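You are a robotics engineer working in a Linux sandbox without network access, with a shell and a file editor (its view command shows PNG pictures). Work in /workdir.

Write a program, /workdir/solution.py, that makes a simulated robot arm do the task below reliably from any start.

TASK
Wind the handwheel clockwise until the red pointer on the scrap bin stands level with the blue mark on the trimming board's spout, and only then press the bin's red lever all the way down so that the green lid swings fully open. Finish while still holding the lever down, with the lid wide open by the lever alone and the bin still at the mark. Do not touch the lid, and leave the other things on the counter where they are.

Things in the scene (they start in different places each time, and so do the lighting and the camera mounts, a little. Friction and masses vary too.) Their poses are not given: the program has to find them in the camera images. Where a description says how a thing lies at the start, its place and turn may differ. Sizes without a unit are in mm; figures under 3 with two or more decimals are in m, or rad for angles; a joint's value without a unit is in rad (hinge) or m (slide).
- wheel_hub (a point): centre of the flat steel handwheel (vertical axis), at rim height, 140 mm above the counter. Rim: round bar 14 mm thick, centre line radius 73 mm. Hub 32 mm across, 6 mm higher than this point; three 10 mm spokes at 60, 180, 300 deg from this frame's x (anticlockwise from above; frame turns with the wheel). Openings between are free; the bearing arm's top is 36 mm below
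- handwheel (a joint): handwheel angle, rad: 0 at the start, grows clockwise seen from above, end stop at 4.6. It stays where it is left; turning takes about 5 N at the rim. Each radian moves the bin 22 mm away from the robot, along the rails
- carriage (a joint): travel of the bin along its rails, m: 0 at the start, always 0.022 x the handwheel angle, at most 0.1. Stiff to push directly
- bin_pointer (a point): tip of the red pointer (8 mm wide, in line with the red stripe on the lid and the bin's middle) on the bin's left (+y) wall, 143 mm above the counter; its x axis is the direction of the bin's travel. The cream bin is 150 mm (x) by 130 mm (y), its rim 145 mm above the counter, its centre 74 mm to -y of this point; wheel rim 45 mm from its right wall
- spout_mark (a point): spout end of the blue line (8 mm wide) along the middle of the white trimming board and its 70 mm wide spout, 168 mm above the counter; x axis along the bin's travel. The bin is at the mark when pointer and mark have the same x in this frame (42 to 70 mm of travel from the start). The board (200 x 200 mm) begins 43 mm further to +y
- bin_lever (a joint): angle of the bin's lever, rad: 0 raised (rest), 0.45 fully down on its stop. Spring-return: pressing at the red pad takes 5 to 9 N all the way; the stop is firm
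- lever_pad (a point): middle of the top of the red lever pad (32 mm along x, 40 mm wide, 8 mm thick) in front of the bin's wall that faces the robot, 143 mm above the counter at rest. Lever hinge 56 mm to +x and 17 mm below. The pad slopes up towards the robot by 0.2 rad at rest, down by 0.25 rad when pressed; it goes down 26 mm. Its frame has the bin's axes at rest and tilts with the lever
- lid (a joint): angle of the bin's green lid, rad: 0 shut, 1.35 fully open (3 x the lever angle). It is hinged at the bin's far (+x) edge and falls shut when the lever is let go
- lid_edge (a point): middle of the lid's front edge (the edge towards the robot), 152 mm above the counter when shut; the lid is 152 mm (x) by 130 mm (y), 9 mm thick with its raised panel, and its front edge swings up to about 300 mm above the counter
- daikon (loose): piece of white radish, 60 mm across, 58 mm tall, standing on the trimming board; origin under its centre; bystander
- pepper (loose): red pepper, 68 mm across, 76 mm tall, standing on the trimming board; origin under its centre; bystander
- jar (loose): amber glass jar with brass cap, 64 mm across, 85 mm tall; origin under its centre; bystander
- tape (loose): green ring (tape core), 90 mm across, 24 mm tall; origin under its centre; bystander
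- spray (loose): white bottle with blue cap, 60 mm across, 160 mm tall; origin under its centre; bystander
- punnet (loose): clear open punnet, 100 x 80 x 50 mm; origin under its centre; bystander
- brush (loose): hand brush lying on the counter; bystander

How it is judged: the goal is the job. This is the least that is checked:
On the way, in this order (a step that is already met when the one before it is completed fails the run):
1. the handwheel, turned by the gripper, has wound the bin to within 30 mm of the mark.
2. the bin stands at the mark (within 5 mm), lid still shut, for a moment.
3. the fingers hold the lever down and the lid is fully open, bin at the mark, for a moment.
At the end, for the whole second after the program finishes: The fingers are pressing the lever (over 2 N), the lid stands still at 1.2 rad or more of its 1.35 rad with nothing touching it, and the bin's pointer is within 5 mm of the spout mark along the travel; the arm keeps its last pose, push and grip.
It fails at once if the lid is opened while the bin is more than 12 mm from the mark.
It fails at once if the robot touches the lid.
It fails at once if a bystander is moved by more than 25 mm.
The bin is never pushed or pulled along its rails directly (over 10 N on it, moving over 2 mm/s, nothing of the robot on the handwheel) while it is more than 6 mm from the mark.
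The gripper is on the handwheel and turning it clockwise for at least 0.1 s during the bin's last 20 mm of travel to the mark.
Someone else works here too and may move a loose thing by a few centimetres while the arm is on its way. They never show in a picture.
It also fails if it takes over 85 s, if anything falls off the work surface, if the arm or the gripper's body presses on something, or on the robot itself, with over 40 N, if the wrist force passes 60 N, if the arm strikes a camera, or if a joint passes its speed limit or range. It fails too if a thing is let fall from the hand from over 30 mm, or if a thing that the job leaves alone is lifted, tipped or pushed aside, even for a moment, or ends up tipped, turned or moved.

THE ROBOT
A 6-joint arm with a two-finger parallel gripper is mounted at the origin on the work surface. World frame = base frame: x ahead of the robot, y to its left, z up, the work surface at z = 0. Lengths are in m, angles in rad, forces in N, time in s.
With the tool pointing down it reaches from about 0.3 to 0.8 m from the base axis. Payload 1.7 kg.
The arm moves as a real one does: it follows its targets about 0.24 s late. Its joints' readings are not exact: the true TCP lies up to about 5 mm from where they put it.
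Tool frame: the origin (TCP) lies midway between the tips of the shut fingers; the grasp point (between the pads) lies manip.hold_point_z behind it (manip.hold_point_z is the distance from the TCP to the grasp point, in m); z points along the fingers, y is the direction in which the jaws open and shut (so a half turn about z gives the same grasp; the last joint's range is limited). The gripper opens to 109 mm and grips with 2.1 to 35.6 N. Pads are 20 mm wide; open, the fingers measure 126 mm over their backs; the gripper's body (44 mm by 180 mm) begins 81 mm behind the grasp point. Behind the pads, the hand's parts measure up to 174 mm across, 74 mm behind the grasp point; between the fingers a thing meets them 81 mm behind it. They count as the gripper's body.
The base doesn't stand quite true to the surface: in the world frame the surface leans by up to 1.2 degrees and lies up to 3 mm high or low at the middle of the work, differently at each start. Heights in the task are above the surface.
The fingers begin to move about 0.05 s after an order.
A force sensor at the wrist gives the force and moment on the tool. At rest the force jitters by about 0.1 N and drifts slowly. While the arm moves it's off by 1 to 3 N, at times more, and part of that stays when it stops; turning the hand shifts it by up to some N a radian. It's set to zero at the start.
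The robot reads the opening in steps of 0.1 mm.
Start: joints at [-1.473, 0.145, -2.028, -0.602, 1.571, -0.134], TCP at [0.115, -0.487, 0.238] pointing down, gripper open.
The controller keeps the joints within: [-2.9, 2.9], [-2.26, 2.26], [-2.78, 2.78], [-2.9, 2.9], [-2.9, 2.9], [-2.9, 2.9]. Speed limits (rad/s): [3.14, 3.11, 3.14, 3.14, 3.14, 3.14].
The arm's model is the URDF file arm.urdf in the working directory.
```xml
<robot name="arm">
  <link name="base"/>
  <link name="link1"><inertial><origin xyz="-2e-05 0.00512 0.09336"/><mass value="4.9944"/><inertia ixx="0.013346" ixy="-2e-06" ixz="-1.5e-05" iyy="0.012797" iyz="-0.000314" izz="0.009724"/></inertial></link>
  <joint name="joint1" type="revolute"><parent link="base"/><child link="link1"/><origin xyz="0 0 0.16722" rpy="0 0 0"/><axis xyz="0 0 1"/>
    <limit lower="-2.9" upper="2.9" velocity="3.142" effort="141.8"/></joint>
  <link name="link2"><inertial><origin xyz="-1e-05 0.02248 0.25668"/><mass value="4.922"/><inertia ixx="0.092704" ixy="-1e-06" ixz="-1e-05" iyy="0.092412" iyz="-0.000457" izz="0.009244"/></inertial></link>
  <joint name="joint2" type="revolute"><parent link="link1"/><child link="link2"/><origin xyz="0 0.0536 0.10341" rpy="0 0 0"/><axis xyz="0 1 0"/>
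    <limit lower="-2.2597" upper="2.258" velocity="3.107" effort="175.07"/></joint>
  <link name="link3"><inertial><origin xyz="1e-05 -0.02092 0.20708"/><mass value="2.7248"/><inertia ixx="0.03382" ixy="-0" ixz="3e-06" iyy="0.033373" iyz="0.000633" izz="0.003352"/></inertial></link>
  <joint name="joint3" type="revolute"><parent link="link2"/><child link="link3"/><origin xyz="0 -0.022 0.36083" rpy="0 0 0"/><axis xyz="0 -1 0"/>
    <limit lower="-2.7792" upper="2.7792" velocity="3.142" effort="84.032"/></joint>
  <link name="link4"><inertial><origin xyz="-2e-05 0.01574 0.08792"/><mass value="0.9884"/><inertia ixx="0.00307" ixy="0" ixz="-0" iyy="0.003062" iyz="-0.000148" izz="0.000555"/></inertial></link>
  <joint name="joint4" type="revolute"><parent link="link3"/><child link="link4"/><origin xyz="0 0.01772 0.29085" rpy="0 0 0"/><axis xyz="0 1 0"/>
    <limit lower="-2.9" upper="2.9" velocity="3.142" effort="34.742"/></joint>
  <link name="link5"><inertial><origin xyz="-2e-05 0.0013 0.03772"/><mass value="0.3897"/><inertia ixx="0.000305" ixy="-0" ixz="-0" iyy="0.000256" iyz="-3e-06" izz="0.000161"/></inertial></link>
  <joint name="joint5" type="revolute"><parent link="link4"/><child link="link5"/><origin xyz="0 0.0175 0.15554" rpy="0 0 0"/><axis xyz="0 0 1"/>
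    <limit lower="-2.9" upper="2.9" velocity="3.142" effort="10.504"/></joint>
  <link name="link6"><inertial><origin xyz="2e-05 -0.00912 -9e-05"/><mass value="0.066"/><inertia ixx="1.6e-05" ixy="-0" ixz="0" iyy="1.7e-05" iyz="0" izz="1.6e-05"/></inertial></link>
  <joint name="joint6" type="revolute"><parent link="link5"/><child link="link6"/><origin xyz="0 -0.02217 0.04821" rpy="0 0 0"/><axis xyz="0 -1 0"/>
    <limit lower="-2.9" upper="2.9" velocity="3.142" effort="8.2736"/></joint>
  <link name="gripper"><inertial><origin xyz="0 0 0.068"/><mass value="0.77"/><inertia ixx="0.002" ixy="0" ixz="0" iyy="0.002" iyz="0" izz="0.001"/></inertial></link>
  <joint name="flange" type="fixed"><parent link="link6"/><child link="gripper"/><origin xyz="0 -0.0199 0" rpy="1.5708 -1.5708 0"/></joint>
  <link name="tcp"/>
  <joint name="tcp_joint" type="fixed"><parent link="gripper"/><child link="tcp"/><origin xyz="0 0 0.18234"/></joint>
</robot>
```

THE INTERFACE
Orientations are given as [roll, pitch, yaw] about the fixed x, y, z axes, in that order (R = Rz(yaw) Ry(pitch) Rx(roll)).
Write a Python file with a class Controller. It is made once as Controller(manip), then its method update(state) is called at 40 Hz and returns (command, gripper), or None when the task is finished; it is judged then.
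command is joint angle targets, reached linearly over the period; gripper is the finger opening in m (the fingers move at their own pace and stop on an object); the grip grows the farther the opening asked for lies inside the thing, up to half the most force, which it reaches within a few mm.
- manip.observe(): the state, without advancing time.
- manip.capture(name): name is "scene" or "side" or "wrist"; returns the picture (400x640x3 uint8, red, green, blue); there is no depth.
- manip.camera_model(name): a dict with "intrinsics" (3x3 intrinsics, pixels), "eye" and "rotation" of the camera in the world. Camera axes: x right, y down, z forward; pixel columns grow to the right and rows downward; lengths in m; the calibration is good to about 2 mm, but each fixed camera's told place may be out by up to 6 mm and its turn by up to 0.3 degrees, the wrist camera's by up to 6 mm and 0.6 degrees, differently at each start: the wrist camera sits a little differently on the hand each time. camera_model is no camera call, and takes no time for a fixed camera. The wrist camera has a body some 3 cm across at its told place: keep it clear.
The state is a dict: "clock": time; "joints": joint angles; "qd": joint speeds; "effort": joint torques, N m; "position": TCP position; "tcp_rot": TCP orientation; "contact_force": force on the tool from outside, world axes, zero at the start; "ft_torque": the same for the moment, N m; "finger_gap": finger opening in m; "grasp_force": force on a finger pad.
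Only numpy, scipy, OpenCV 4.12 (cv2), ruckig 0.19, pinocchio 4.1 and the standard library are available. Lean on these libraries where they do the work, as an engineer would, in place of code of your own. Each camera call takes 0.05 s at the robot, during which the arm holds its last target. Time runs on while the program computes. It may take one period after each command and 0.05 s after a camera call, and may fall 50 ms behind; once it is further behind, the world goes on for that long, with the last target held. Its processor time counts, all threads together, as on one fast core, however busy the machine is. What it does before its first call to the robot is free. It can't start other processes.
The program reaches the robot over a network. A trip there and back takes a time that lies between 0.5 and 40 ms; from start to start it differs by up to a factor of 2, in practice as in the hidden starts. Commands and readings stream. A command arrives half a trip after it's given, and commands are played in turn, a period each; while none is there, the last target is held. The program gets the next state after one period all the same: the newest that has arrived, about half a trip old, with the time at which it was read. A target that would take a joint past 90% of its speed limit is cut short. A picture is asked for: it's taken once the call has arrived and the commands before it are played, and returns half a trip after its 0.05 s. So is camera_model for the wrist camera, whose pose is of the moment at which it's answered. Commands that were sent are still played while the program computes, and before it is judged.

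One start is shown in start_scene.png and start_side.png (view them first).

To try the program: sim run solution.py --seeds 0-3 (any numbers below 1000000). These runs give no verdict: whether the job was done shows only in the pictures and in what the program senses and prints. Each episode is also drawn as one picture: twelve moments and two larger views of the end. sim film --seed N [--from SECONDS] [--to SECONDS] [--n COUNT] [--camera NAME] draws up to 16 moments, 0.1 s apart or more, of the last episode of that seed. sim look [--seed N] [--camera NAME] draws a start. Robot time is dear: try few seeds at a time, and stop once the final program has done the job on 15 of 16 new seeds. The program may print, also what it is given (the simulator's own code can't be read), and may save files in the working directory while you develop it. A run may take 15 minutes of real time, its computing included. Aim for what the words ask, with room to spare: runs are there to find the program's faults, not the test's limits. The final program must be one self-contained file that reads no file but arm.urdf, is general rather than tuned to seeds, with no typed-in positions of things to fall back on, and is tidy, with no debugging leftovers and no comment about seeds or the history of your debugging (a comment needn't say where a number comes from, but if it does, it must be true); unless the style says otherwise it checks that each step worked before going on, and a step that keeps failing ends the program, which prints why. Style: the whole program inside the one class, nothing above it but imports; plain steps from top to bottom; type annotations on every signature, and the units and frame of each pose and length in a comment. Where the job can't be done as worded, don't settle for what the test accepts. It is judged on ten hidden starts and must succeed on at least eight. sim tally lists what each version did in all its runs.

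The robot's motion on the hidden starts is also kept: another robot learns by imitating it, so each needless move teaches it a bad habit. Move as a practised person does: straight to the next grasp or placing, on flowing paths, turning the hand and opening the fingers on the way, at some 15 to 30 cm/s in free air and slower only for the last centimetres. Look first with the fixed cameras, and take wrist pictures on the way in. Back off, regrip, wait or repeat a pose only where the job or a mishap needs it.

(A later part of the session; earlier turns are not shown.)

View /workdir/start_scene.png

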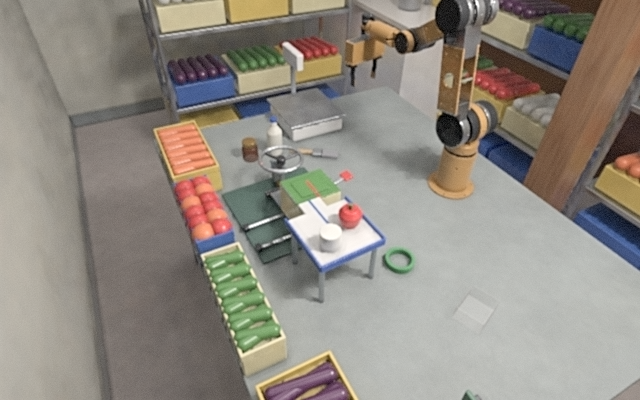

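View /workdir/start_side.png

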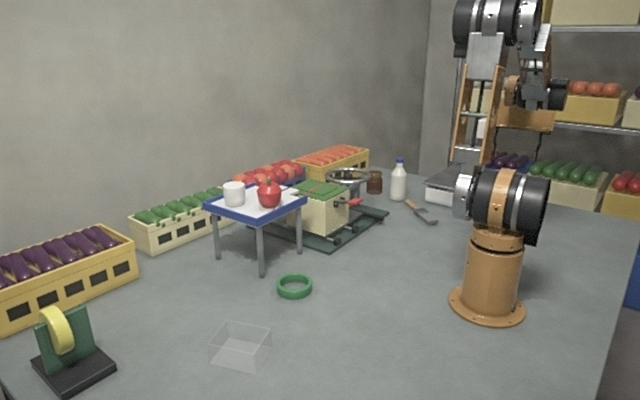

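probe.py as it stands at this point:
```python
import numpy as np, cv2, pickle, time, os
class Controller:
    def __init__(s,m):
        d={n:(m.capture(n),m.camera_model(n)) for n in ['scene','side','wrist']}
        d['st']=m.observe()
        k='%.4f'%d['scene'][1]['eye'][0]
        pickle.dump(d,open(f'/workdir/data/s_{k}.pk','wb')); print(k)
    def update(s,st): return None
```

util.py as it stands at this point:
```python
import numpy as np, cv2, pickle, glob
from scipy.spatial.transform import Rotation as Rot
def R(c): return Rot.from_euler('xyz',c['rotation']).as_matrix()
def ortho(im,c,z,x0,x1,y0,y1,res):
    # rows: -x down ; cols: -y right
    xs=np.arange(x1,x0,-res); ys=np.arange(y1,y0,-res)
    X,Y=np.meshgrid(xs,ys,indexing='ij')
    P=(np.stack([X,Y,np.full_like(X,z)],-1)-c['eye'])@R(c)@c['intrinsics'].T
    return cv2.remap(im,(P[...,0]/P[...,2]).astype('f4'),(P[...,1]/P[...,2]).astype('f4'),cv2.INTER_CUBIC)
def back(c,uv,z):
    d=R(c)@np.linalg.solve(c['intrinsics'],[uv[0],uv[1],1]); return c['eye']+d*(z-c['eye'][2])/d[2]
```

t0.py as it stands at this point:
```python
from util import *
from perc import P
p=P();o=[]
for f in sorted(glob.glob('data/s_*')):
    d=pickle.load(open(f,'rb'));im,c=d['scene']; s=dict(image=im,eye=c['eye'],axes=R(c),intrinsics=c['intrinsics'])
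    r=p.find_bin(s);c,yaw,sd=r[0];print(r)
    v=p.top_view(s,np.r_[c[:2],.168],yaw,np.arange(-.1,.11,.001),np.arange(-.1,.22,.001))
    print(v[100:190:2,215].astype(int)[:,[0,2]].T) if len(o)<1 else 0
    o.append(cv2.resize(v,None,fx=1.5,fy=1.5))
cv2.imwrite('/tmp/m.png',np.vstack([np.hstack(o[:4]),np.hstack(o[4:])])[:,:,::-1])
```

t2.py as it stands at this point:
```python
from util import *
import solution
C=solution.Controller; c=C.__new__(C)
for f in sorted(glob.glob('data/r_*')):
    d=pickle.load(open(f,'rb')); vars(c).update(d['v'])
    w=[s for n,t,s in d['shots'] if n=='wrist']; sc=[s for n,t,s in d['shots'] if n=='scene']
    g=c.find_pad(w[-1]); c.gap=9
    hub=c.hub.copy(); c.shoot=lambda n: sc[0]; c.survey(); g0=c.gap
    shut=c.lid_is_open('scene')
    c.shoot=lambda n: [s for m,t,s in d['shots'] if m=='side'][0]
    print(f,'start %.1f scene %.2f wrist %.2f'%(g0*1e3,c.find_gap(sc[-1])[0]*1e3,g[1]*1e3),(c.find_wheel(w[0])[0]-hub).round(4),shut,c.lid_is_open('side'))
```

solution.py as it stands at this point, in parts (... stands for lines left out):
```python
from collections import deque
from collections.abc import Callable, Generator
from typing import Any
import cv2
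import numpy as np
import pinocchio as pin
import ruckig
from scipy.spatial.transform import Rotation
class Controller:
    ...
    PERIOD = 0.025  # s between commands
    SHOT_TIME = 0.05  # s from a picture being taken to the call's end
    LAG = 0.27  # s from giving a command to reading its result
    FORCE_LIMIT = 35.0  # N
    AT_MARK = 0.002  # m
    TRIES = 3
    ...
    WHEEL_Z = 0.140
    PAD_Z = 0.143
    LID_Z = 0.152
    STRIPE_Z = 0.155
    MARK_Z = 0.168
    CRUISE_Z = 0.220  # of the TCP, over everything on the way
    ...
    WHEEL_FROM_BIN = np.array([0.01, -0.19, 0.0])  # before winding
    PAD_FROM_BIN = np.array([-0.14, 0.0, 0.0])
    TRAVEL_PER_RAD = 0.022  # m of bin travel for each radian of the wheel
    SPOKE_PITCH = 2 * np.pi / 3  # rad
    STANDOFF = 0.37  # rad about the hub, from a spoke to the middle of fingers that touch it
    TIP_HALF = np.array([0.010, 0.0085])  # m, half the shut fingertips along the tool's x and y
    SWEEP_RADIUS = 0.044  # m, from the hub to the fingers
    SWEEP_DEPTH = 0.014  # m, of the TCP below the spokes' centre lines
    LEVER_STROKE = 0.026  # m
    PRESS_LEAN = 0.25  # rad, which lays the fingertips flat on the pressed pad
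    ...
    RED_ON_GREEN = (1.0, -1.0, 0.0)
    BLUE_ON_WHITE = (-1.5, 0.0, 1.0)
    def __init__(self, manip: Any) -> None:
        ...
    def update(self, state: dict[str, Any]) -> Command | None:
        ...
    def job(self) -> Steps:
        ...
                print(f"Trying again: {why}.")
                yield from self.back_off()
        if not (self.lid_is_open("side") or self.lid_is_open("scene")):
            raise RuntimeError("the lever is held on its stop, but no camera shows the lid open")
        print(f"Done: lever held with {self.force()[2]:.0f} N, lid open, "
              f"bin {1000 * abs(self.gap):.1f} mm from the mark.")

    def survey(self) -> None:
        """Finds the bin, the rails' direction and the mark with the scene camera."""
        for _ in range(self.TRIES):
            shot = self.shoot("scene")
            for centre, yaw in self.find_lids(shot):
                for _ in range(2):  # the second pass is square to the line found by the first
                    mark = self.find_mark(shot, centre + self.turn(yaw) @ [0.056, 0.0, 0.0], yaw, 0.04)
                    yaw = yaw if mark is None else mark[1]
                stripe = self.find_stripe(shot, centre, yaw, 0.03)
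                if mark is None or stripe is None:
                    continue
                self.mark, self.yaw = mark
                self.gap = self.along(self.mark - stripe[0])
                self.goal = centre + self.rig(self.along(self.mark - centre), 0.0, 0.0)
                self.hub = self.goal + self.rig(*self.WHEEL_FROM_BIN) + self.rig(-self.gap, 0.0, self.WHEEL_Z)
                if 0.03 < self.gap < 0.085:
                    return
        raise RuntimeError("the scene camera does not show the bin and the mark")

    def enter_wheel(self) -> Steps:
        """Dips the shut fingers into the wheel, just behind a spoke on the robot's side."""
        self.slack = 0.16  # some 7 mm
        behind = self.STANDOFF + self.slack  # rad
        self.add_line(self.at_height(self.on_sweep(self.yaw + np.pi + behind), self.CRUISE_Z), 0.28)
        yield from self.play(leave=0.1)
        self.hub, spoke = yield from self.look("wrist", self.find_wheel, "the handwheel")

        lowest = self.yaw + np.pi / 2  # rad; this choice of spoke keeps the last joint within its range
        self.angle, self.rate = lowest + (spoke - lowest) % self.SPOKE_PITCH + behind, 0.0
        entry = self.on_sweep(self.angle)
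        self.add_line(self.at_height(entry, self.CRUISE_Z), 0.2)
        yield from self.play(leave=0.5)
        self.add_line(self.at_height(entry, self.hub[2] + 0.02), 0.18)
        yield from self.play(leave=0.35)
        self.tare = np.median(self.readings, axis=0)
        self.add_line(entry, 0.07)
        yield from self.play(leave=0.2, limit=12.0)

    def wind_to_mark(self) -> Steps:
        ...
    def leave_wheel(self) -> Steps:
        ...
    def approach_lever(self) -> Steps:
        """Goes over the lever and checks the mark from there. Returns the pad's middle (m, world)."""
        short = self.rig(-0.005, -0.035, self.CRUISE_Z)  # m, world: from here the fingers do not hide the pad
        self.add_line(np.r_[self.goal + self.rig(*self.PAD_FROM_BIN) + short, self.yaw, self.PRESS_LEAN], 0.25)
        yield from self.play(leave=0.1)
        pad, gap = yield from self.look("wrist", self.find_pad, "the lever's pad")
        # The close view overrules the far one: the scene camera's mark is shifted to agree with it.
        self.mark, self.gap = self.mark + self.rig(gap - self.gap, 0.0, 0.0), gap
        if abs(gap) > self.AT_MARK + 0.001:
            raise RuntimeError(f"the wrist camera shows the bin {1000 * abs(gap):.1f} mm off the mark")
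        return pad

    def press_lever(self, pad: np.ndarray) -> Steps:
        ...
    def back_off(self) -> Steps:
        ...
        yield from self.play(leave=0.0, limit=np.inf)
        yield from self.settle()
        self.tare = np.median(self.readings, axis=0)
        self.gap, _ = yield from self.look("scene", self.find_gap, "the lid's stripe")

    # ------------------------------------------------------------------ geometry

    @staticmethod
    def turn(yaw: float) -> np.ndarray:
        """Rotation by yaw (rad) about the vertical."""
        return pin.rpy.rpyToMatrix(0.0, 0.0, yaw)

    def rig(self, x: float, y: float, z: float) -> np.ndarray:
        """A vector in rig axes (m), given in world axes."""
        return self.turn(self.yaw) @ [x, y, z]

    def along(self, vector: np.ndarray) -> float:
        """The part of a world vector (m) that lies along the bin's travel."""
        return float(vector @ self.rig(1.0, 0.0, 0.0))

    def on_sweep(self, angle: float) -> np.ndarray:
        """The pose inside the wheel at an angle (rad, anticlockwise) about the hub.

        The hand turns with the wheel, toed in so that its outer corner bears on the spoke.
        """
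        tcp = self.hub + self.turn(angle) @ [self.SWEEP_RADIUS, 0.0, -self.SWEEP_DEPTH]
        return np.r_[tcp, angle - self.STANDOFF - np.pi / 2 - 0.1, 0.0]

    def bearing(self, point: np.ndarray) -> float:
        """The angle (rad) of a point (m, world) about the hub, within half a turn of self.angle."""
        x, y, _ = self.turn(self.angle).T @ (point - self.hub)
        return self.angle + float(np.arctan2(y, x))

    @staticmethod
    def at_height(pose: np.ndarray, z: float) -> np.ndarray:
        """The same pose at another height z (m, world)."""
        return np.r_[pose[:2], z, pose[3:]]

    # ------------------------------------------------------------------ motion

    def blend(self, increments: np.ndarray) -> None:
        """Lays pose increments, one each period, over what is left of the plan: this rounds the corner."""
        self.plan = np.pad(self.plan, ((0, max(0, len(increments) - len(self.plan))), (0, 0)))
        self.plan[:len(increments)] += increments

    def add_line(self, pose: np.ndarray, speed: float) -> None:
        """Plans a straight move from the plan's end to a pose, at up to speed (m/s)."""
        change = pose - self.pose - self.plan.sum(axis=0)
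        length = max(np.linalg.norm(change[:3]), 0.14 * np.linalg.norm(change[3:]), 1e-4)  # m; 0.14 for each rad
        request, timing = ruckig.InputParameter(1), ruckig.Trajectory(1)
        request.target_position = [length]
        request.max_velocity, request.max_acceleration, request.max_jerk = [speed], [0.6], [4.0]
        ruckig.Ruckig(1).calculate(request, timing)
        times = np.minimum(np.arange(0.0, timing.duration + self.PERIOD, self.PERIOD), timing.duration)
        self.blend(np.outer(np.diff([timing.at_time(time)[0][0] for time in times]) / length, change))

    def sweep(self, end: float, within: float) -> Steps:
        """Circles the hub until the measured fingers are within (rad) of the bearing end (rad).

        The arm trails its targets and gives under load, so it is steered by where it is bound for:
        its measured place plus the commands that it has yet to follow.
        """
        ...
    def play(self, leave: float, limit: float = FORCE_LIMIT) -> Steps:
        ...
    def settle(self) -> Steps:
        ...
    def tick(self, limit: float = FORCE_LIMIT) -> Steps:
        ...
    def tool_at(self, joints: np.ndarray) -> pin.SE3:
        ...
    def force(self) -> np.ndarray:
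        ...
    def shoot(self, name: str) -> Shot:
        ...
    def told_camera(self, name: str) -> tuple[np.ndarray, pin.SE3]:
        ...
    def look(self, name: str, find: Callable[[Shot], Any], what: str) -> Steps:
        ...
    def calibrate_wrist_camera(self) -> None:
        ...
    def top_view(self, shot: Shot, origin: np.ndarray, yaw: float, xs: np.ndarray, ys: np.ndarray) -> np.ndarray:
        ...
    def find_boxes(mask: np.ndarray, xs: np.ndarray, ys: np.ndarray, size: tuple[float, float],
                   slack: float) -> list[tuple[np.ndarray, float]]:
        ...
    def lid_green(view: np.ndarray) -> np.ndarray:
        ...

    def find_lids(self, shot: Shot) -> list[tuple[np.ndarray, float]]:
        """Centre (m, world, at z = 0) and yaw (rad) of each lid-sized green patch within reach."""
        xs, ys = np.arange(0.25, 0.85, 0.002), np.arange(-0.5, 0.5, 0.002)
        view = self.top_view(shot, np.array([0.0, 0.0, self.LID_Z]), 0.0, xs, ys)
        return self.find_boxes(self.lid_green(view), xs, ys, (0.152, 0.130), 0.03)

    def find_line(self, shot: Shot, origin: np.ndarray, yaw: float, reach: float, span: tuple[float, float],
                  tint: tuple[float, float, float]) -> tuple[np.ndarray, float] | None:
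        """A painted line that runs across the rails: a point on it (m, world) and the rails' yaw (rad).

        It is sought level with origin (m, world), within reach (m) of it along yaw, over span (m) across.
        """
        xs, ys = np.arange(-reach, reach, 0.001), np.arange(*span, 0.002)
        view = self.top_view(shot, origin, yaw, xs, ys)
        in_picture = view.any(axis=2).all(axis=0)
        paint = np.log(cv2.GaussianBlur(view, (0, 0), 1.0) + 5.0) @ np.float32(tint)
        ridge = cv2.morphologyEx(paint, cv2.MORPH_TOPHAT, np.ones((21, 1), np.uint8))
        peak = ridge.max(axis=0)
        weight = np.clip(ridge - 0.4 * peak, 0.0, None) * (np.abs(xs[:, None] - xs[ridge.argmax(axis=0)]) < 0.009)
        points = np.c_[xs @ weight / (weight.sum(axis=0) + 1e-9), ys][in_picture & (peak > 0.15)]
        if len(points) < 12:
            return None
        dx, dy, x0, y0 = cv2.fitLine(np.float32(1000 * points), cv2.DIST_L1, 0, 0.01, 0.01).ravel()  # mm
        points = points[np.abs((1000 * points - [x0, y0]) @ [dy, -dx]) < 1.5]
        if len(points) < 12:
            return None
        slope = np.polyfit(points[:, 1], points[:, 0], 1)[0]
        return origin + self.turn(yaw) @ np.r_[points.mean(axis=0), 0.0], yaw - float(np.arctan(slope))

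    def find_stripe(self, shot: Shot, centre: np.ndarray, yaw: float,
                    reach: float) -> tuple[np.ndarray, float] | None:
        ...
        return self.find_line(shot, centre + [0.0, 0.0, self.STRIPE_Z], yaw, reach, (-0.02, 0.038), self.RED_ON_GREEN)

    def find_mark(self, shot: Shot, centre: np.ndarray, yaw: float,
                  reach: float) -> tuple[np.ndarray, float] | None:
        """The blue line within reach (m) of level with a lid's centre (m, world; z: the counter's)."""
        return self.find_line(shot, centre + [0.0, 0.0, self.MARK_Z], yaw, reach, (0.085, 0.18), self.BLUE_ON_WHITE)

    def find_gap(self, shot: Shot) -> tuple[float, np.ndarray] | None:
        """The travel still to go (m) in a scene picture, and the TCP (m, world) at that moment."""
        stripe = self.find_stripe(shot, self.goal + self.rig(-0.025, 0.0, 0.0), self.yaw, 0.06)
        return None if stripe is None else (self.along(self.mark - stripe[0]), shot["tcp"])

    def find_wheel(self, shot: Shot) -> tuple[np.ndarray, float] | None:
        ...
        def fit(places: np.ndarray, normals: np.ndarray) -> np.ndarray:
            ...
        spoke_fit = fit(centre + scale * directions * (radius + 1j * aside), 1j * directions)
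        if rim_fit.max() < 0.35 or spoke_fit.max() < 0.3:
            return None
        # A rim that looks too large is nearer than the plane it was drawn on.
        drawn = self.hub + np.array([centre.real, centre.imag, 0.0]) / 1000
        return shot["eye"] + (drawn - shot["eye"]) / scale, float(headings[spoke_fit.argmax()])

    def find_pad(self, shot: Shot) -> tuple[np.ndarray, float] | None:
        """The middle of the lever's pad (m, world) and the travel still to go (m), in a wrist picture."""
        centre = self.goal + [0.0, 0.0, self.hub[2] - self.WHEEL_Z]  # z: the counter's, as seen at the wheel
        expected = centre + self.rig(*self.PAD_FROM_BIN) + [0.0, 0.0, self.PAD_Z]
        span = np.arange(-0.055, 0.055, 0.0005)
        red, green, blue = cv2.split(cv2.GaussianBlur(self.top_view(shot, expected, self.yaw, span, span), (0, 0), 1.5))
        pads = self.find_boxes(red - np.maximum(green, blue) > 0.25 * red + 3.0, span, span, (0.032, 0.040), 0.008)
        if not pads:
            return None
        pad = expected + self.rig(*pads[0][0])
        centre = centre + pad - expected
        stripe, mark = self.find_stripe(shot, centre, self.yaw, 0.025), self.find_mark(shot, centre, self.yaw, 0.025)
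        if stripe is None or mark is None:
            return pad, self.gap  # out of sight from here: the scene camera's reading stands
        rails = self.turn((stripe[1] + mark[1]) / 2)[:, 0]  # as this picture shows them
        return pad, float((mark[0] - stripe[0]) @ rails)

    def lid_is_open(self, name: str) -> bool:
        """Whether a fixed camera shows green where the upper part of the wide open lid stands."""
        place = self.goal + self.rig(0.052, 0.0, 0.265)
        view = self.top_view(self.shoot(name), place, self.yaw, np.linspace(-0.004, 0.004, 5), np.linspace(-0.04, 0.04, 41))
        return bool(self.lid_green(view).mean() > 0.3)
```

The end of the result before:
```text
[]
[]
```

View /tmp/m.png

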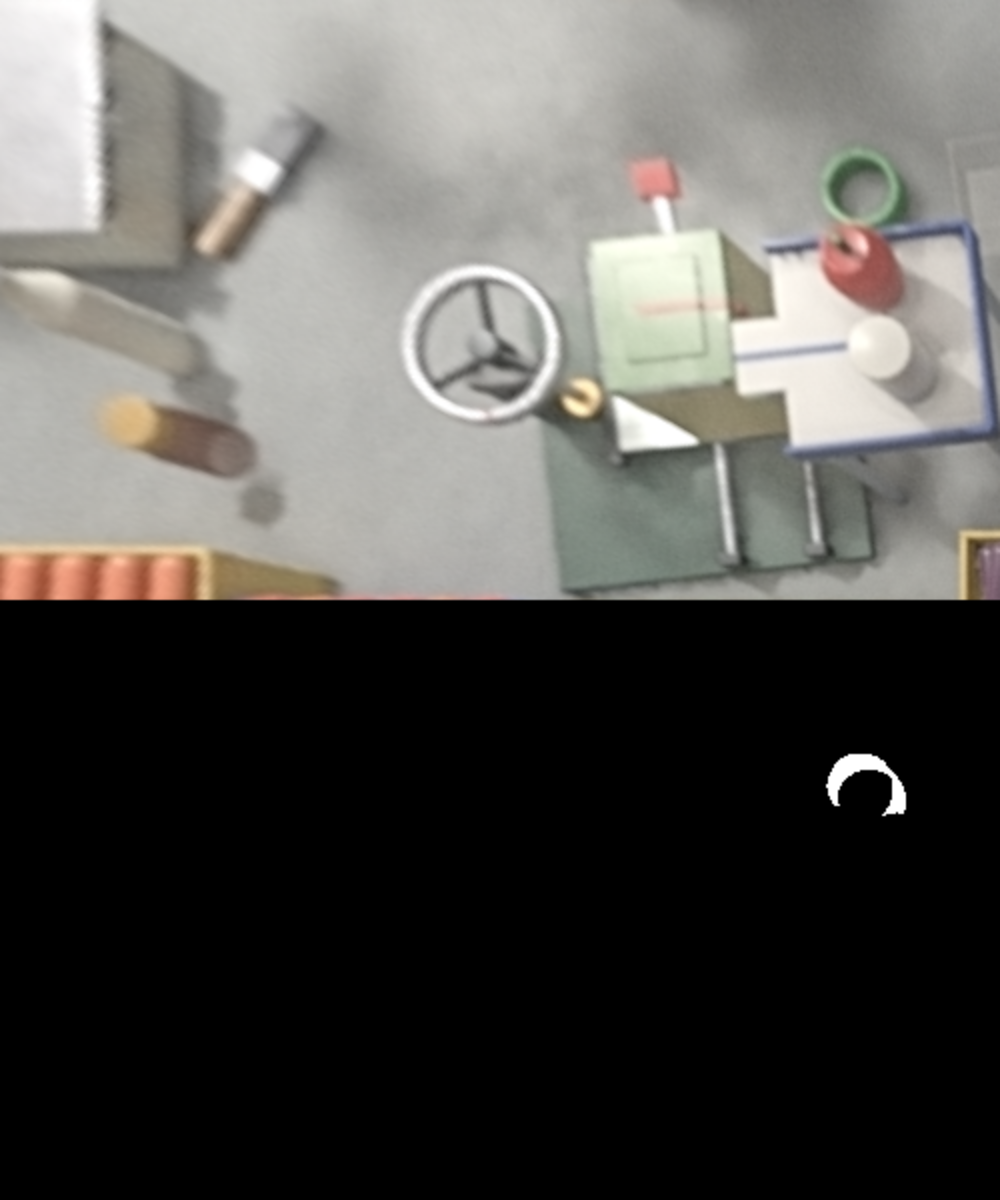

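```bash
cd /workdir; mkdir -p looks; for s in $(seq 9 68); do p=$(sim look --seed $s --camera scene | awk '{print $2}'); cp $p looks/$s.png; done; python3 -c "
import cv2,numpy as np
o=[]
for s in range(9,69):
    i=cv2.imread(f'looks/{s}.png')[140:320,225:417].copy(); cv2.putText(i,str(s),(2,14),0,.5,(0,255,255),1); o.append(i)
cv2.imwrite('/tmp/m.png',np.vstack([np.hstack(o[i:i+10]) for i in range(0,60,10)]))"
```

View /tmp/m.png

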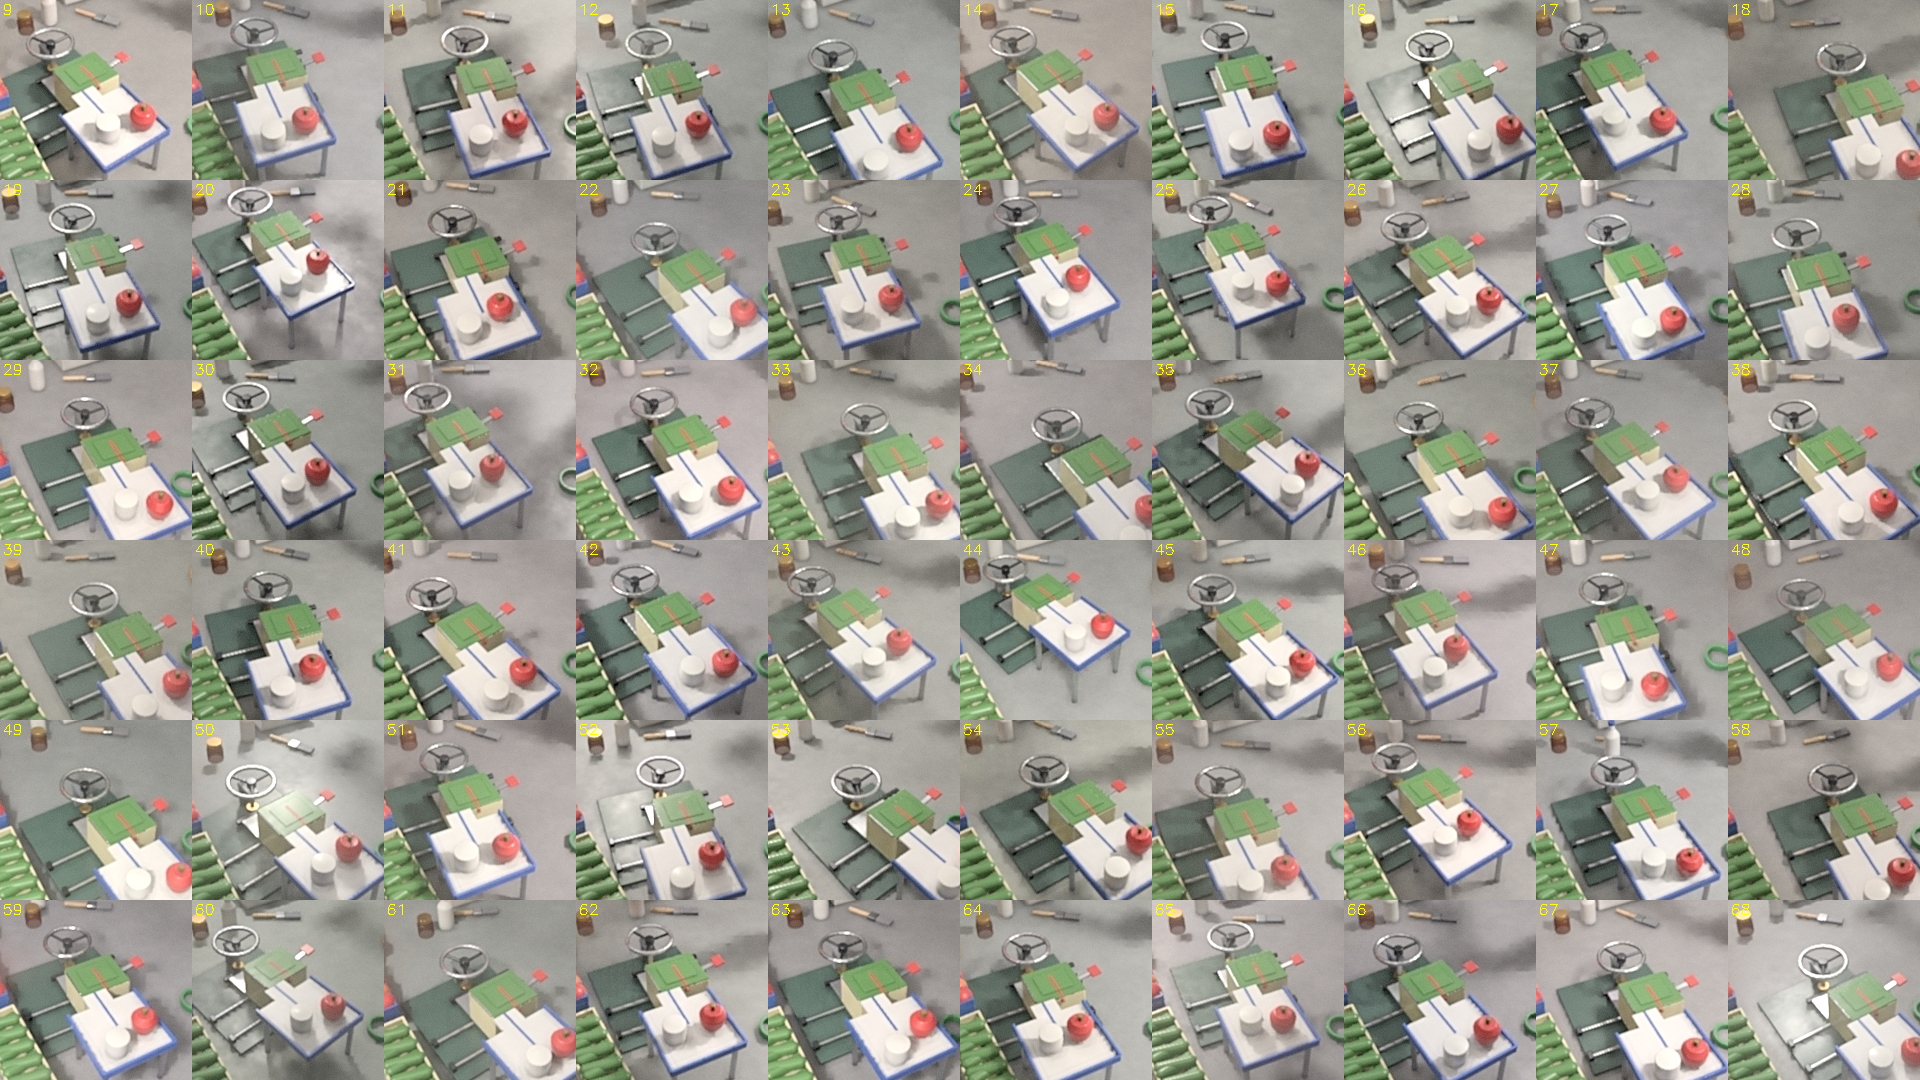

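```bash
cd /workdir; sim run probe.py --seeds 8,16,50,60,68 | grep -E "^seed.*ran|^    [01]"; cat > t4.py <<'E'
from util import *
import solution,sys
np.set_printoptions(precision=3,suppress=True,linewidth=200)
C=solution.Controller; c=C.__new__(C);o=[]
for f in sorted(glob.glob('data/s_*')):
    d=pickle.load(open(f,'rb')); row=[]
    print(f)
    for cam in ('scene','side'):
        im,m=d[cam]; s=dict(image=im,eye=m['eye'],axes=R(m),intrinsics=m['intrinsics'])
        xs, ys = np.arange(0.25, 0.85, 0.002), np.arange(-0.5, 0.5, 0.002)
        v=c.top_view(s,np.array([0,0,.152]),0,xs,ys); r,g,b=cv2.split(cv2.GaussianBlur(v,(0,0),1.5))
        print('  ',cam,[(t,[(x[0][:2],round(float(x[1]),2)) for x in c.find_boxes((g-np.maximum(r,b)>t*g)&(r>b),xs,ys,(.152,.13),.03)]) for t in (.14,.08,.045,.025)])
        row.append(v[70:270,170:400]); row.append(np.dstack([np.clip((g-np.maximum(r,b))/(g+1)*1500,0,255)*(r>b)]*3)[70:270,170:400])
    o.append(np.hstack(row))
o.append(o[0]*0)
cv2.imwrite('/tmp/m.png',np.hstack([np.vstack(o[:7]),np.vstack(o[7:14])]).astype('u1')[:,:,::-1])
E
python3 t4.py | sed 's/array//g'
```

View /tmp/m.png

```text
seed 8: ran (1.48 s)
    1.0459
seed 16: ran (1.49 s)
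    1.0331
seed 50: ran (1.49 s)
    1.0215
seed 60: ran (1.5 s)
    1.0005
seed 68: ran (1.48 s)
    0.9968
data/s_0.9908.pk
   scene [(0.14, [(([0.557, 0.015]), -0.11)]), (0.08, [(([0.557, 0.014]), -0.04)]), (0.045, []), (0.025, [])]
   side [(0.14, [(([0.571, 0.017]), -0.17)]), (0.08, [(([0.57 , 0.018]), -0.14)]), (0.045, [(([0.569, 0.02 ]), -0.14)]), (0.025, [(([0.786, 0.344]), 0.0), (([0.568, 0.021]), -0.12)])]
data/s_0.9968.pk
   scene [(0.14, []), (0.08, [(([0.529, 0.199]), 0.0)]), (0.045, [(([0.531, 0.199]), 0.04)]), (0.025, [(([0.532, 0.186]), 0.05)])]
   side [(0.14, [(([0.525, 0.203]), 0.0)]), (0.08, [(([0.524, 0.201]), 0.0)]), (0.045, [(([0.526, 0.199]), 0.0)]), (0.025, [(([0.526, 0.199]), 0.0)])]
data/s_1.0005.pk
   scene [(0.14, []), (0.08, []), (0.045, [(([ 0.563, -0.014]), 0.19)]), (0.025, [(([ 0.565, -0.018]), 0.19)])]
   side [(0.14, []), (0.08, [(([0.548, 0.011]), 0.19)]), (0.045, [(([0.546, 0.008]), 0.16)]), (0.025, [])]
data/s_1.0043.pk
   scene [(0.14, [(([0.563, 0.126]), 0.0)]), (0.08, [(([0.563, 0.127]), 0.0)]), (0.045, [(([0.563, 0.128]), 0.0)]), (0.025, [(([0.563, 0.13 ]), 0.04)])]
   side [(0.14, [(([0.561, 0.127]), -0.07)]), (0.08, [(([0.56 , 0.128]), 0.0)]), (0.045, [(([0.778, 0.162]), -0.03), (([0.559, 0.126]), 0.0)]), (0.025, [(([0.774, 0.16 ]), 0.0), (([0.558, 0.126]), 0.0)])]
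data/s_1.0062.pk
   scene [(0.14, [(([ 0.56 , -0.042]), -0.2)]), (0.08, [(([ 0.561, -0.043]), -0.26)]), (0.045, [(([ 0.559, -0.044]), -0.3)]), (0.025, [(([ 0.558, -0.045]), -0.29)])]
   side [(0.14, []), (0.08, [(([0.767, 0.333]), -0.02), (([ 0.549, -0.012]), -0.11)]), (0.045, [(([0.764, 0.333]), -0.04), (([ 0.549, -0.012]), -0.11)]), (0.025, [(([0.762, 0.332]), 0.0), (([ 0.548, -0.012]), -0.09)])]
data/s_1.0125.pk
   scene [(0.14, [(([0.607, 0.096]), -0.09)]), (0.08, [(([0.607, 0.098]), -0.09)]), (0.045, [(([0.606, 0.1  ]), -0.06)]), (0.025, [(([0.607, 0.099]), -0.08)])]
   side [(0.14, [(([0.599, 0.105]), -0.19)]), (0.08, [(([0.599, 0.107]), -0.12)]), (0.045, [(([0.599, 0.109]), -0.07)]), (0.025, [(([0.596, 0.11 ]), -0.02)])]
data/s_1.0215.pk
   scene [(0.14, []), (0.08, []), (0.045, []), (0.025, [])]
   side [(0.14, [(([0.589, 0.111]), 0.1)]), (0.08, [(([0.59, 0.11]), 0.17)]), (0.045, [(([0.588, 0.103]), 0.07)]), (0.025, [])]
data/s_1.0216.pk
   scene [(0.14, [(([0.558, 0.077]), -0.15)]), (0.08, [(([0.56 , 0.078]), -0.15)]), (0.045, [(([0.561, 0.079]), -0.14)]), (0.025, [(([0.56, 0.08]), -0.13)])]
   side [(0.14, [(([0.571, 0.078]), -0.18)]), (0.08, [(([0.567, 0.078]), -0.15)]), (0.045, [(([0.565, 0.078]), -0.15)]), (0.025, [(([0.565, 0.077]), -0.16)])]
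data/s_1.0219.pk
   scene [(0.14, [(([0.583, 0.045]), -0.05)]), (0.08, []), (0.045, []), (0.025, [])]
   side [(0.14, [(([0.583, 0.047]), -0.05)]), (0.08, [(([0.58 , 0.049]), 0.0)]), (0.045, [(([0.579, 0.047]), 0.0)]), (0.025, [(([0.578, 0.047]), 0.0)])]
data/s_1.0247.pk
   scene [(0.14, [(([0.592, 0.122]), 0.19)]), (0.08, [(([0.591, 0.123]), 0.19)]), (0.045, [(([0.591, 0.124]), 0.19)]), (0.025, [(([0.591, 0.123]), 0.19)])]
   side [(0.14, [(([0.565, 0.127]), 0.14)]), (0.08, [(([0.564, 0.123]), 0.14)]), (0.045, [(([0.563, 0.123]), 0.15)]), (0.025, [(([0.562, 0.126]), 0.17)])]
data/s_1.0331.pk
   scene [(0.14, []), (0.08, [(([0.551, 0.103]), -0.09)]), (0.045, [(([0.551, 0.095]), -0.08)]), (0.025, [(([0.551, 0.092]), -0.07)])]
   side [(0.14, []), (0.08, [(([0.565, 0.087]), -0.05)]), (0.045, [(([0.564, 0.085]), -0.05)]), (0.025, [])]
data/s_1.0337.pk
   scene [(0.14, [(([0.614, 0.067]), -0.15)]), (0.08, [(([0.619, 0.061]), -0.19)]), (0.045, []), (0.025, [])]
   side [(0.14, [(([0.6  , 0.086]), -0.18)]), (0.08, [(([0.601, 0.088]), -0.15)]), (0.045, [(([0.6  , 0.089]), -0.12)]), (0.025, [(([0.599, 0.088]), -0.11)])]
data/s_1.0459.pk
   scene [(0.14, []), (0.08, []), (0.045, []), (0.025, [(([0.596, 0.147]), -0.51)])]
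   side [(0.14, []), (0.08, [(([0.549, 0.16 ]), 0.14)]), (0.045, [(([0.549, 0.159]), 0.15)]), (0.025, [(([0.768, 0.211]), 0.0), (([0.549, 0.157]), 0.14)])]
```

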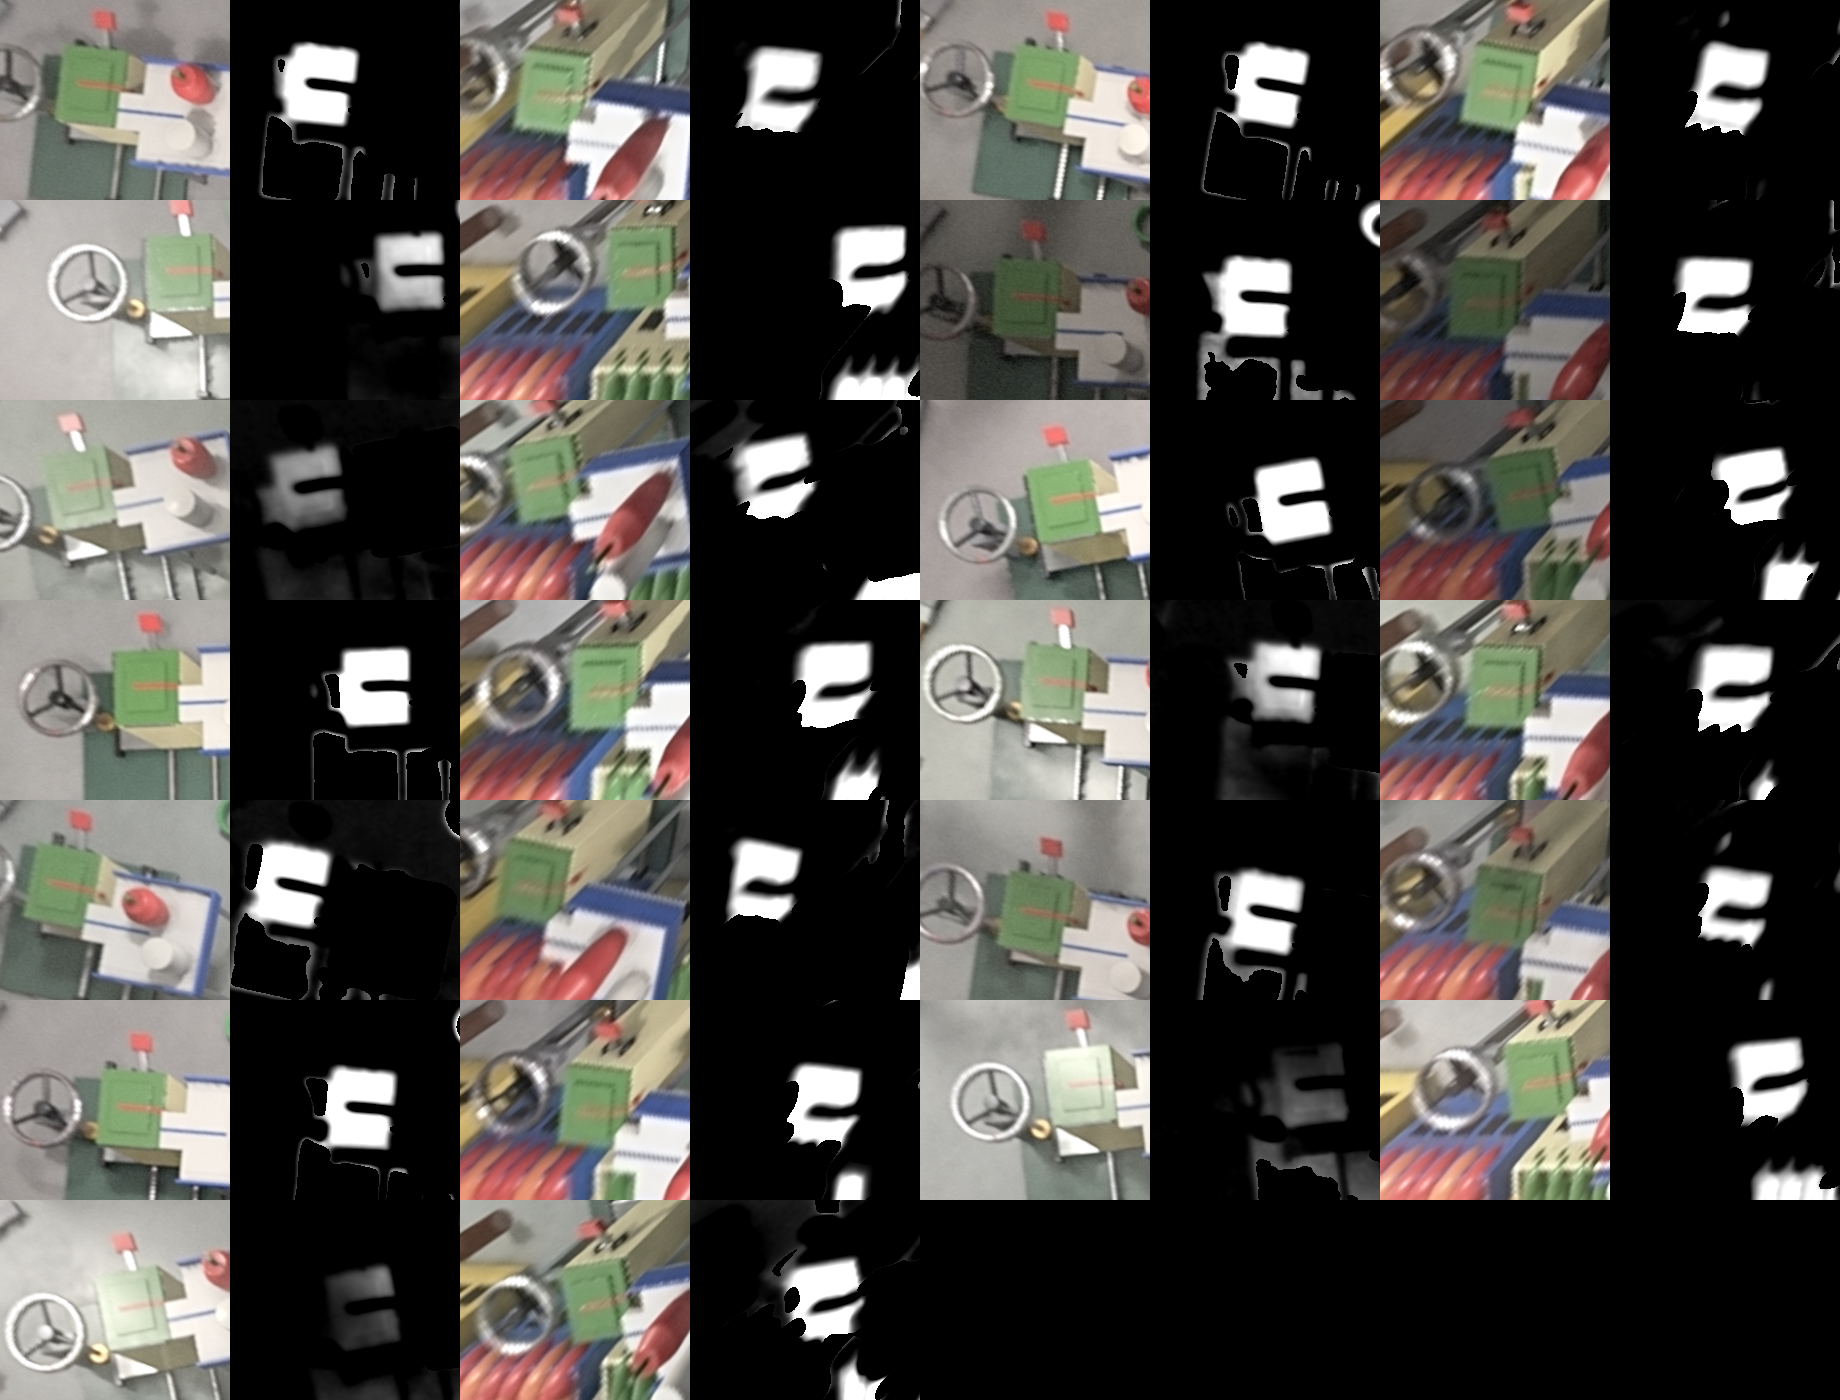

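```bash
cd /workdir; python3 - <<'E'
s=open('solution.py').read()
def rep(a,b):
    global s
    assert s.count(a)==1,a
    s=s.replace(a,b)
def block(a,b,new):
    global s
    i=s.index(a);j=s.index(b,i) if b else len(s); s=s[:i]+new+s[j:]
block("    def survey","    def enter_wheel",'''    def survey(self) -> None:
        """Finds the bin, the rails' direction and the mark with the fixed cameras."""
        for _ in range(self.TRIES):
            scene = self.shoot("scene")
            if any(self.measure_rig(scene, *lid) for lid in self.find_lids(scene)):
                return
            # Glare can bleach the lid for one camera; the other then shows where to look.
            if any(self.measure_rig(scene, *lid) for lid in self.find_lids(self.shoot("side"))):
                return
        raise RuntimeError("the fixed cameras do not show the bin and the mark")

''')
block("    @staticmethod\n    def lid_green","    def find_line",'''    @staticmethod
    def greenness(view: np.ndarray) -> np.ndarray:
        """How strongly each place in a view has the lid's yellowish green: 0 to 1."""
        red, green, blue = cv2.split(cv2.GaussianBlur(view, (0, 0), 1.5))
        return (green - np.maximum(red, blue)) / (green + 1.0) * (red > blue)

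    def find_lids(self, shot: Shot) -> list[tuple[np.ndarray, float]]:
        """Rough centre (m, world, z = 0) and yaw (rad) of each lid-sized green patch within reach."""
        xs, ys = np.arange(0.25, 0.85, 0.002), np.arange(-0.5, 0.5, 0.002)
        green = self.greenness(self.top_view(shot, np.array([0.0, 0.0, self.LID_Z]), 0.0, xs, ys))
        return [lid for level in (0.14, 0.08, 0.05) for lid in self.find_boxes(green > level, xs, ys, (0.152, 0.13), 0.03)]

    def find_pad(self, shot: Shot, centre: np.ndarray, yaw: float) -> np.ndarray | None:
        """The pad's middle (m, world) in front of a lid's expected centre (m, world; z: the counter's)."""
        expected = centre + self.turn(yaw) @ self.PAD_FROM_BIN + [0.0, 0.0, self.PAD_Z]
        span = np.arange(-0.08, 0.08, 0.001)
        red, green, blue = cv2.split(cv2.GaussianBlur(self.top_view(shot, expected, yaw, span, span), (0, 0), 0.8))
        redness = (red - np.maximum(green, blue)) / (red + 10.0)
        for level in (0.25, 0.16, 0.1):
            for place, _ in self.find_boxes(redness > level, span, span, (0.034, 0.041), 0.009):
                return expected + self.turn(yaw) @ place
        return None

''')
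rep("[in_picture & (peak > 0.15)]","[in_picture & clear]")
rep("        points = np.c_[xs @","        clear = peak > max(0.04, 0.5 * np.percentile(peak, 80))\n        points = np.c_[xs @")
rep("    def find_gap(",'''    def measure_rig(self, scene: Shot, centre: np.ndarray, yaw: float) -> bool:
        """Measures the rig from a lid's rough centre (m, world, z = 0) and yaw (rad); False if it is not there."""
        for _ in range(2):  # the second pass starts from what the first found
            pad = self.find_pad(scene, centre, yaw)
            if pad is None:
                return False
            centre = (pad - self.turn(yaw) @ self.PAD_FROM_BIN) * [1.0, 1.0, 0.0]
            stripe = self.find_stripe(scene, centre, yaw, 0.025)
            mark = self.find_mark(scene, centre + self.turn(yaw) @ [0.056, 0.0, 0.0], yaw, 0.04)
            if mark is None:
                return False
            yaw = mark[1]
        if stripe is None or abs(stripe[1] - yaw) > 0.15:
            return False
        self.mark, self.yaw = mark
        self.gap = self.along(self.mark - stripe[0])
        self.goal = centre + self.rig(self.along(self.mark - centre), 0.0, 0.0)
        self.hub = self.goal + self.rig(*self.WHEEL_FROM_BIN) + self.rig(-self.gap, 0.0, self.WHEEL_Z)
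        return 0.03 < self.gap < 0.085

    def find_gap(''')
i=s.rindex("    def find_pad(");j=s.index("        stripe, mark = self.find_stripe",i)
s=s[:i]+'''    def find_lever(self, shot: Shot) -> tuple[np.ndarray, float] | None:
        """The middle of the lever's pad (m, world) and the travel still to go (m), in a wrist picture."""
        counter = [0.0, 0.0, self.hub[2] - self.WHEEL_Z]  # m, world: its height as seen at the wheel
        pad = self.find_pad(shot, self.goal + counter, self.yaw)
        if pad is None:
            return None
        centre = pad - self.rig(*self.PAD_FROM_BIN) - [0.0, 0.0, self.PAD_Z]
'''+s[j:]
rep('self.find_pad, "the lever','self.find_lever, "the lever')
rep("bool(self.lid_green(view).mean() > 0.3)","bool(np.mean(self.greenness(view) > 0.08) > 0.3)")
open('solution.py','w').write(s)
E
sed -i 's/c.find_pad(w/c.find_lever(w/; s/glob.glob(.data\/r_\*.))/(f for f in glob.glob("data\/r_*") if "0459" not in f))/' t2.py; python3 t2.py
cat > t5.py <<'E'
from util import *
import solution,sys,time
np.set_printoptions(precision=3,suppress=True,linewidth=200)
C=solution.Controller; c=C.__new__(C)
S=lambda im,m:dict(image=im,eye=m['eye'],axes=R(m),intrinsics=m['intrinsics'])
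for f in sorted(glob.glob('data/s_*')):
    d=pickle.load(open(f,'rb')); sc=S(*d['scene']); print(f)
    for cam in ('scene','side'):
        print('   ',cam,[ (np.r_[c.goal[:2],c.yaw],round(c.gap*1000,1)) if c.measure_rig(sc,*l) else None for l in c.find_lids(S(*d[cam]))])
m=pickle.load(open('data/s_1.0216.pk','rb'))['scene'][1]
for s in range(9,69):
    sc=S(cv2.imread(f'looks/{s}.png')[:,:,::-1].copy(),m)
    print(s,[round(c.gap*1000,1) if c.measure_rig(sc,*l) else None for l in c.find_lids(sc)],end='; ')
E
python3 t5.py | sed 's/array//g'
```

```text
data/r_0.9908.pk start 49.9 scene 0.65 wrist 1.16 [0.0002 0.0002 0.001 ] False True
data/r_1.0043.pk start 43.3 scene 0.64 wrist 0.66 [ 0.0001  0.0001 -0.0009] True True
data/r_1.0062.pk start 65.4 scene 0.65 wrist 0.77 [ 0.     -0.0002 -0.001 ] False True
data/r_1.0125.pk start 43.6 scene 0.39 wrist 0.59 [-0.0003 -0.0009 -0.001 ] False True
data/r_1.0216.pk start 58.0 scene 0.68 wrist 1.02 [-0.0001 -0.0001  0.    ] False True
data/r_1.0219.pk start 70.7 scene 0.75 wrist 0.41 [ 0.0003 -0.0002  0.0009] False True
data/r_1.0247.pk start 50.9 scene 0.54 wrist 0.51 [-0.0002 -0.      0.    ] False True
data/r_1.0337.pk start 59.8 scene 0.84 wrist 0.49 [-0.  0.  0.] False True
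data/s_0.9908.pk
    scene [(([ 0.609,  0.019, -0.107]), 49.9), (([ 0.609,  0.019, -0.107]), 49.9)]
    side [(([ 0.609,  0.019, -0.107]), 49.9), (([ 0.609,  0.019, -0.107]), 49.9), (([ 0.609,  0.019, -0.107]), 49.9)]
data/s_0.9968.pk
    scene [(([0.6  , 0.208, 0.052]), 68.3), (([0.6  , 0.208, 0.052]), 68.2)]
    side [(([0.6  , 0.208, 0.052]), 68.3), None, (([0.6  , 0.208, 0.052]), 68.3), (([0.6  , 0.208, 0.052]), 68.3)]
data/s_1.0005.pk
    scene [(([0.628, 0.012, 0.193]), 65.4)]
    side [None, (([0.628, 0.012, 0.193]), 65.4)]
data/s_1.0043.pk
    scene [(([0.606, 0.138, 0.038]), 43.4), (([0.606, 0.138, 0.038]), 43.4), (([0.606, 0.138, 0.038]), 43.4)]
    side [(([0.606, 0.138, 0.039]), 43.5), (([0.606, 0.138, 0.038]), 43.4), None, (([0.606, 0.138, 0.038]), 43.4)]
data/s_1.0062.pk
    scene [(([ 0.624, -0.048, -0.193]), 65.4), (([ 0.624, -0.048, -0.193]), 65.4), None]
    side [None, (([ 0.624, -0.048, -0.193]), 65.4), None, (([ 0.624, -0.048, -0.193]), 65.4)]
data/s_1.0125.pk
    scene [(([ 0.649,  0.1  , -0.077]), 43.7), (([ 0.649,  0.1  , -0.077]), 43.7), (([ 0.649,  0.1  , -0.077]), 43.7)]
    side [(([ 0.649,  0.1  , -0.077]), 43.7), (([ 0.649,  0.1  , -0.077]), 43.6), (([ 0.649,  0.1  , -0.077]), 43.6)]
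data/s_1.0215.pk
    scene []
    side [(([0.652, 0.116, 0.198]), 49.0), (([0.652, 0.116, 0.198]), 49.1), (([0.652, 0.116, 0.198]), 49.0)]
data/s_1.0216.pk
    scene [(([ 0.617,  0.076, -0.159]), 58.0), (([ 0.617,  0.076, -0.159]), 57.9), (([ 0.617,  0.075, -0.159]), 58.0)]
    side [(([ 0.617,  0.075, -0.159]), 58.0), (([ 0.617,  0.075, -0.159]), 58.0), (([ 0.617,  0.075, -0.159]), 58.0)]
data/s_1.0219.pk
    scene [(([ 0.655,  0.05 , -0.042]), 70.6), (([ 0.655,  0.05 , -0.042]), 70.6)]
    side [(([ 0.655,  0.049, -0.043]), 70.5), (([ 0.655,  0.05 , -0.042]), 70.6), (([ 0.655,  0.05 , -0.042]), 70.6)]
data/s_1.0247.pk
    scene [(([0.639, 0.136, 0.183]), 50.8), (([0.639, 0.136, 0.183]), 50.8), (([0.639, 0.136, 0.183]), 50.8)]
    side [(([0.639, 0.136, 0.183]), 50.8), (([0.639, 0.135, 0.184]), 50.9), (([0.639, 0.136, 0.183]), 50.8)]
data/s_1.0331.pk
    scene [(([ 0.613,  0.104, -0.066]), 58.6), (([ 0.613,  0.105, -0.066]), 58.6)]
    side [(([ 0.613,  0.105, -0.066]), 58.6), (([ 0.613,  0.105, -0.066]), 58.6)]
data/s_1.0337.pk
    scene [(([ 0.673,  0.06 , -0.169]), 59.6), (([ 0.673,  0.06 , -0.169]), 59.7)]
    side [(([ 0.673,  0.06 , -0.169]), 59.7), (([ 0.673,  0.06 , -0.168]), 59.7), (([ 0.673,  0.06 , -0.168]), 59.7)]
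data/s_1.0459.pk
    scene []
    side [(([0.625, 0.171, 0.112]), 66.5), (([0.625, 0.171, 0.112]), 66.5)]
9 [60.2, 60.2, 60.2]; 10 [56.9, 57.0]; 11 [45.7, 45.7]; 12 [61.4, 61.3, 61.4]; 13 [43.4, 43.4, 43.4]; 14 [58.7, 58.7, 58.7]; 15 [58.0, 57.9, 57.9]; 16 [58.5, 58.5]; 17 [49.7, 49.7, 49.7]; 18 [69.0, 68.9, 69.0]; 19 [49.6, 49.6]; 20 [53.7, 53.7, 53.7]; 21 [None, 60.3, 60.3]; 22 [52.1, 52.1, 52.1]; 23 [57.7, 57.7, 57.7]; 24 [None, 57.1, None]; 25 [39.7, 39.7, 39.6]; 26 [64.1, None, 64.1]; 27 [64.8, 64.8, 64.8]; 28 [42.9, 42.9, 42.9]; 29 [42.9, 43.0, 42.9]; 30 [62.5, 62.5, 62.5]; 31 [61.3, 61.3]; 32 [61.4, 61.4, 61.4]; 33 [57.0, 57.0, 57.0]; 34 [54.8, 54.8, 54.8]; 35 [43.6, 43.6, 43.5]; 36 [59.5, 59.5, 59.6]; 37 [48.3, 48.3, 48.3]; 38 [68.3, 68.3, 68.3]; 39 [57.3, 57.2, 57.3]; 40 [61.0, 61.1, 61.0]; 41 [65.2, 65.1, 65.1]; 42 [43.8, 43.8, 43.8]; 43 [56.8, 56.9, None, 56.9]; 44 [None, 41.3, 42.4]; 45 [53.4, 53.4, 53.4]; 46 [66.4, 66.4, 66.4]; 47 [68.2, 68.2, 68.2]; 48 [56.5, 56.6, 56.6]; 49 [58.1, 58.1, 58.1]; 50 []; 51 [None, None]; 52 [55.5, 55.5]; 53 [43.3, 43.2, 43.2]; 54 [44.5, 44.5, 44.5]; 55 [53.9, 53.9]; 56 [None, 56.5, 56.5]; 57 [50.0, 50.0, 50.0]; 58 [65.0, 65.0, 65.0]; 59 [46.9, 46.9, None]; 60 [None]; 61 [52.9, 52.9, 52.9]; 62 [None, None, None]; 63 [None, 45.4, None]; 64 [65.1, 65.1, 65.1]; 65 [67.8, 67.9, 67.8]; 66 [None, None, None]; 67 [55.7, 55.7, 55.7]; 68 [68.0, 68.1];
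```

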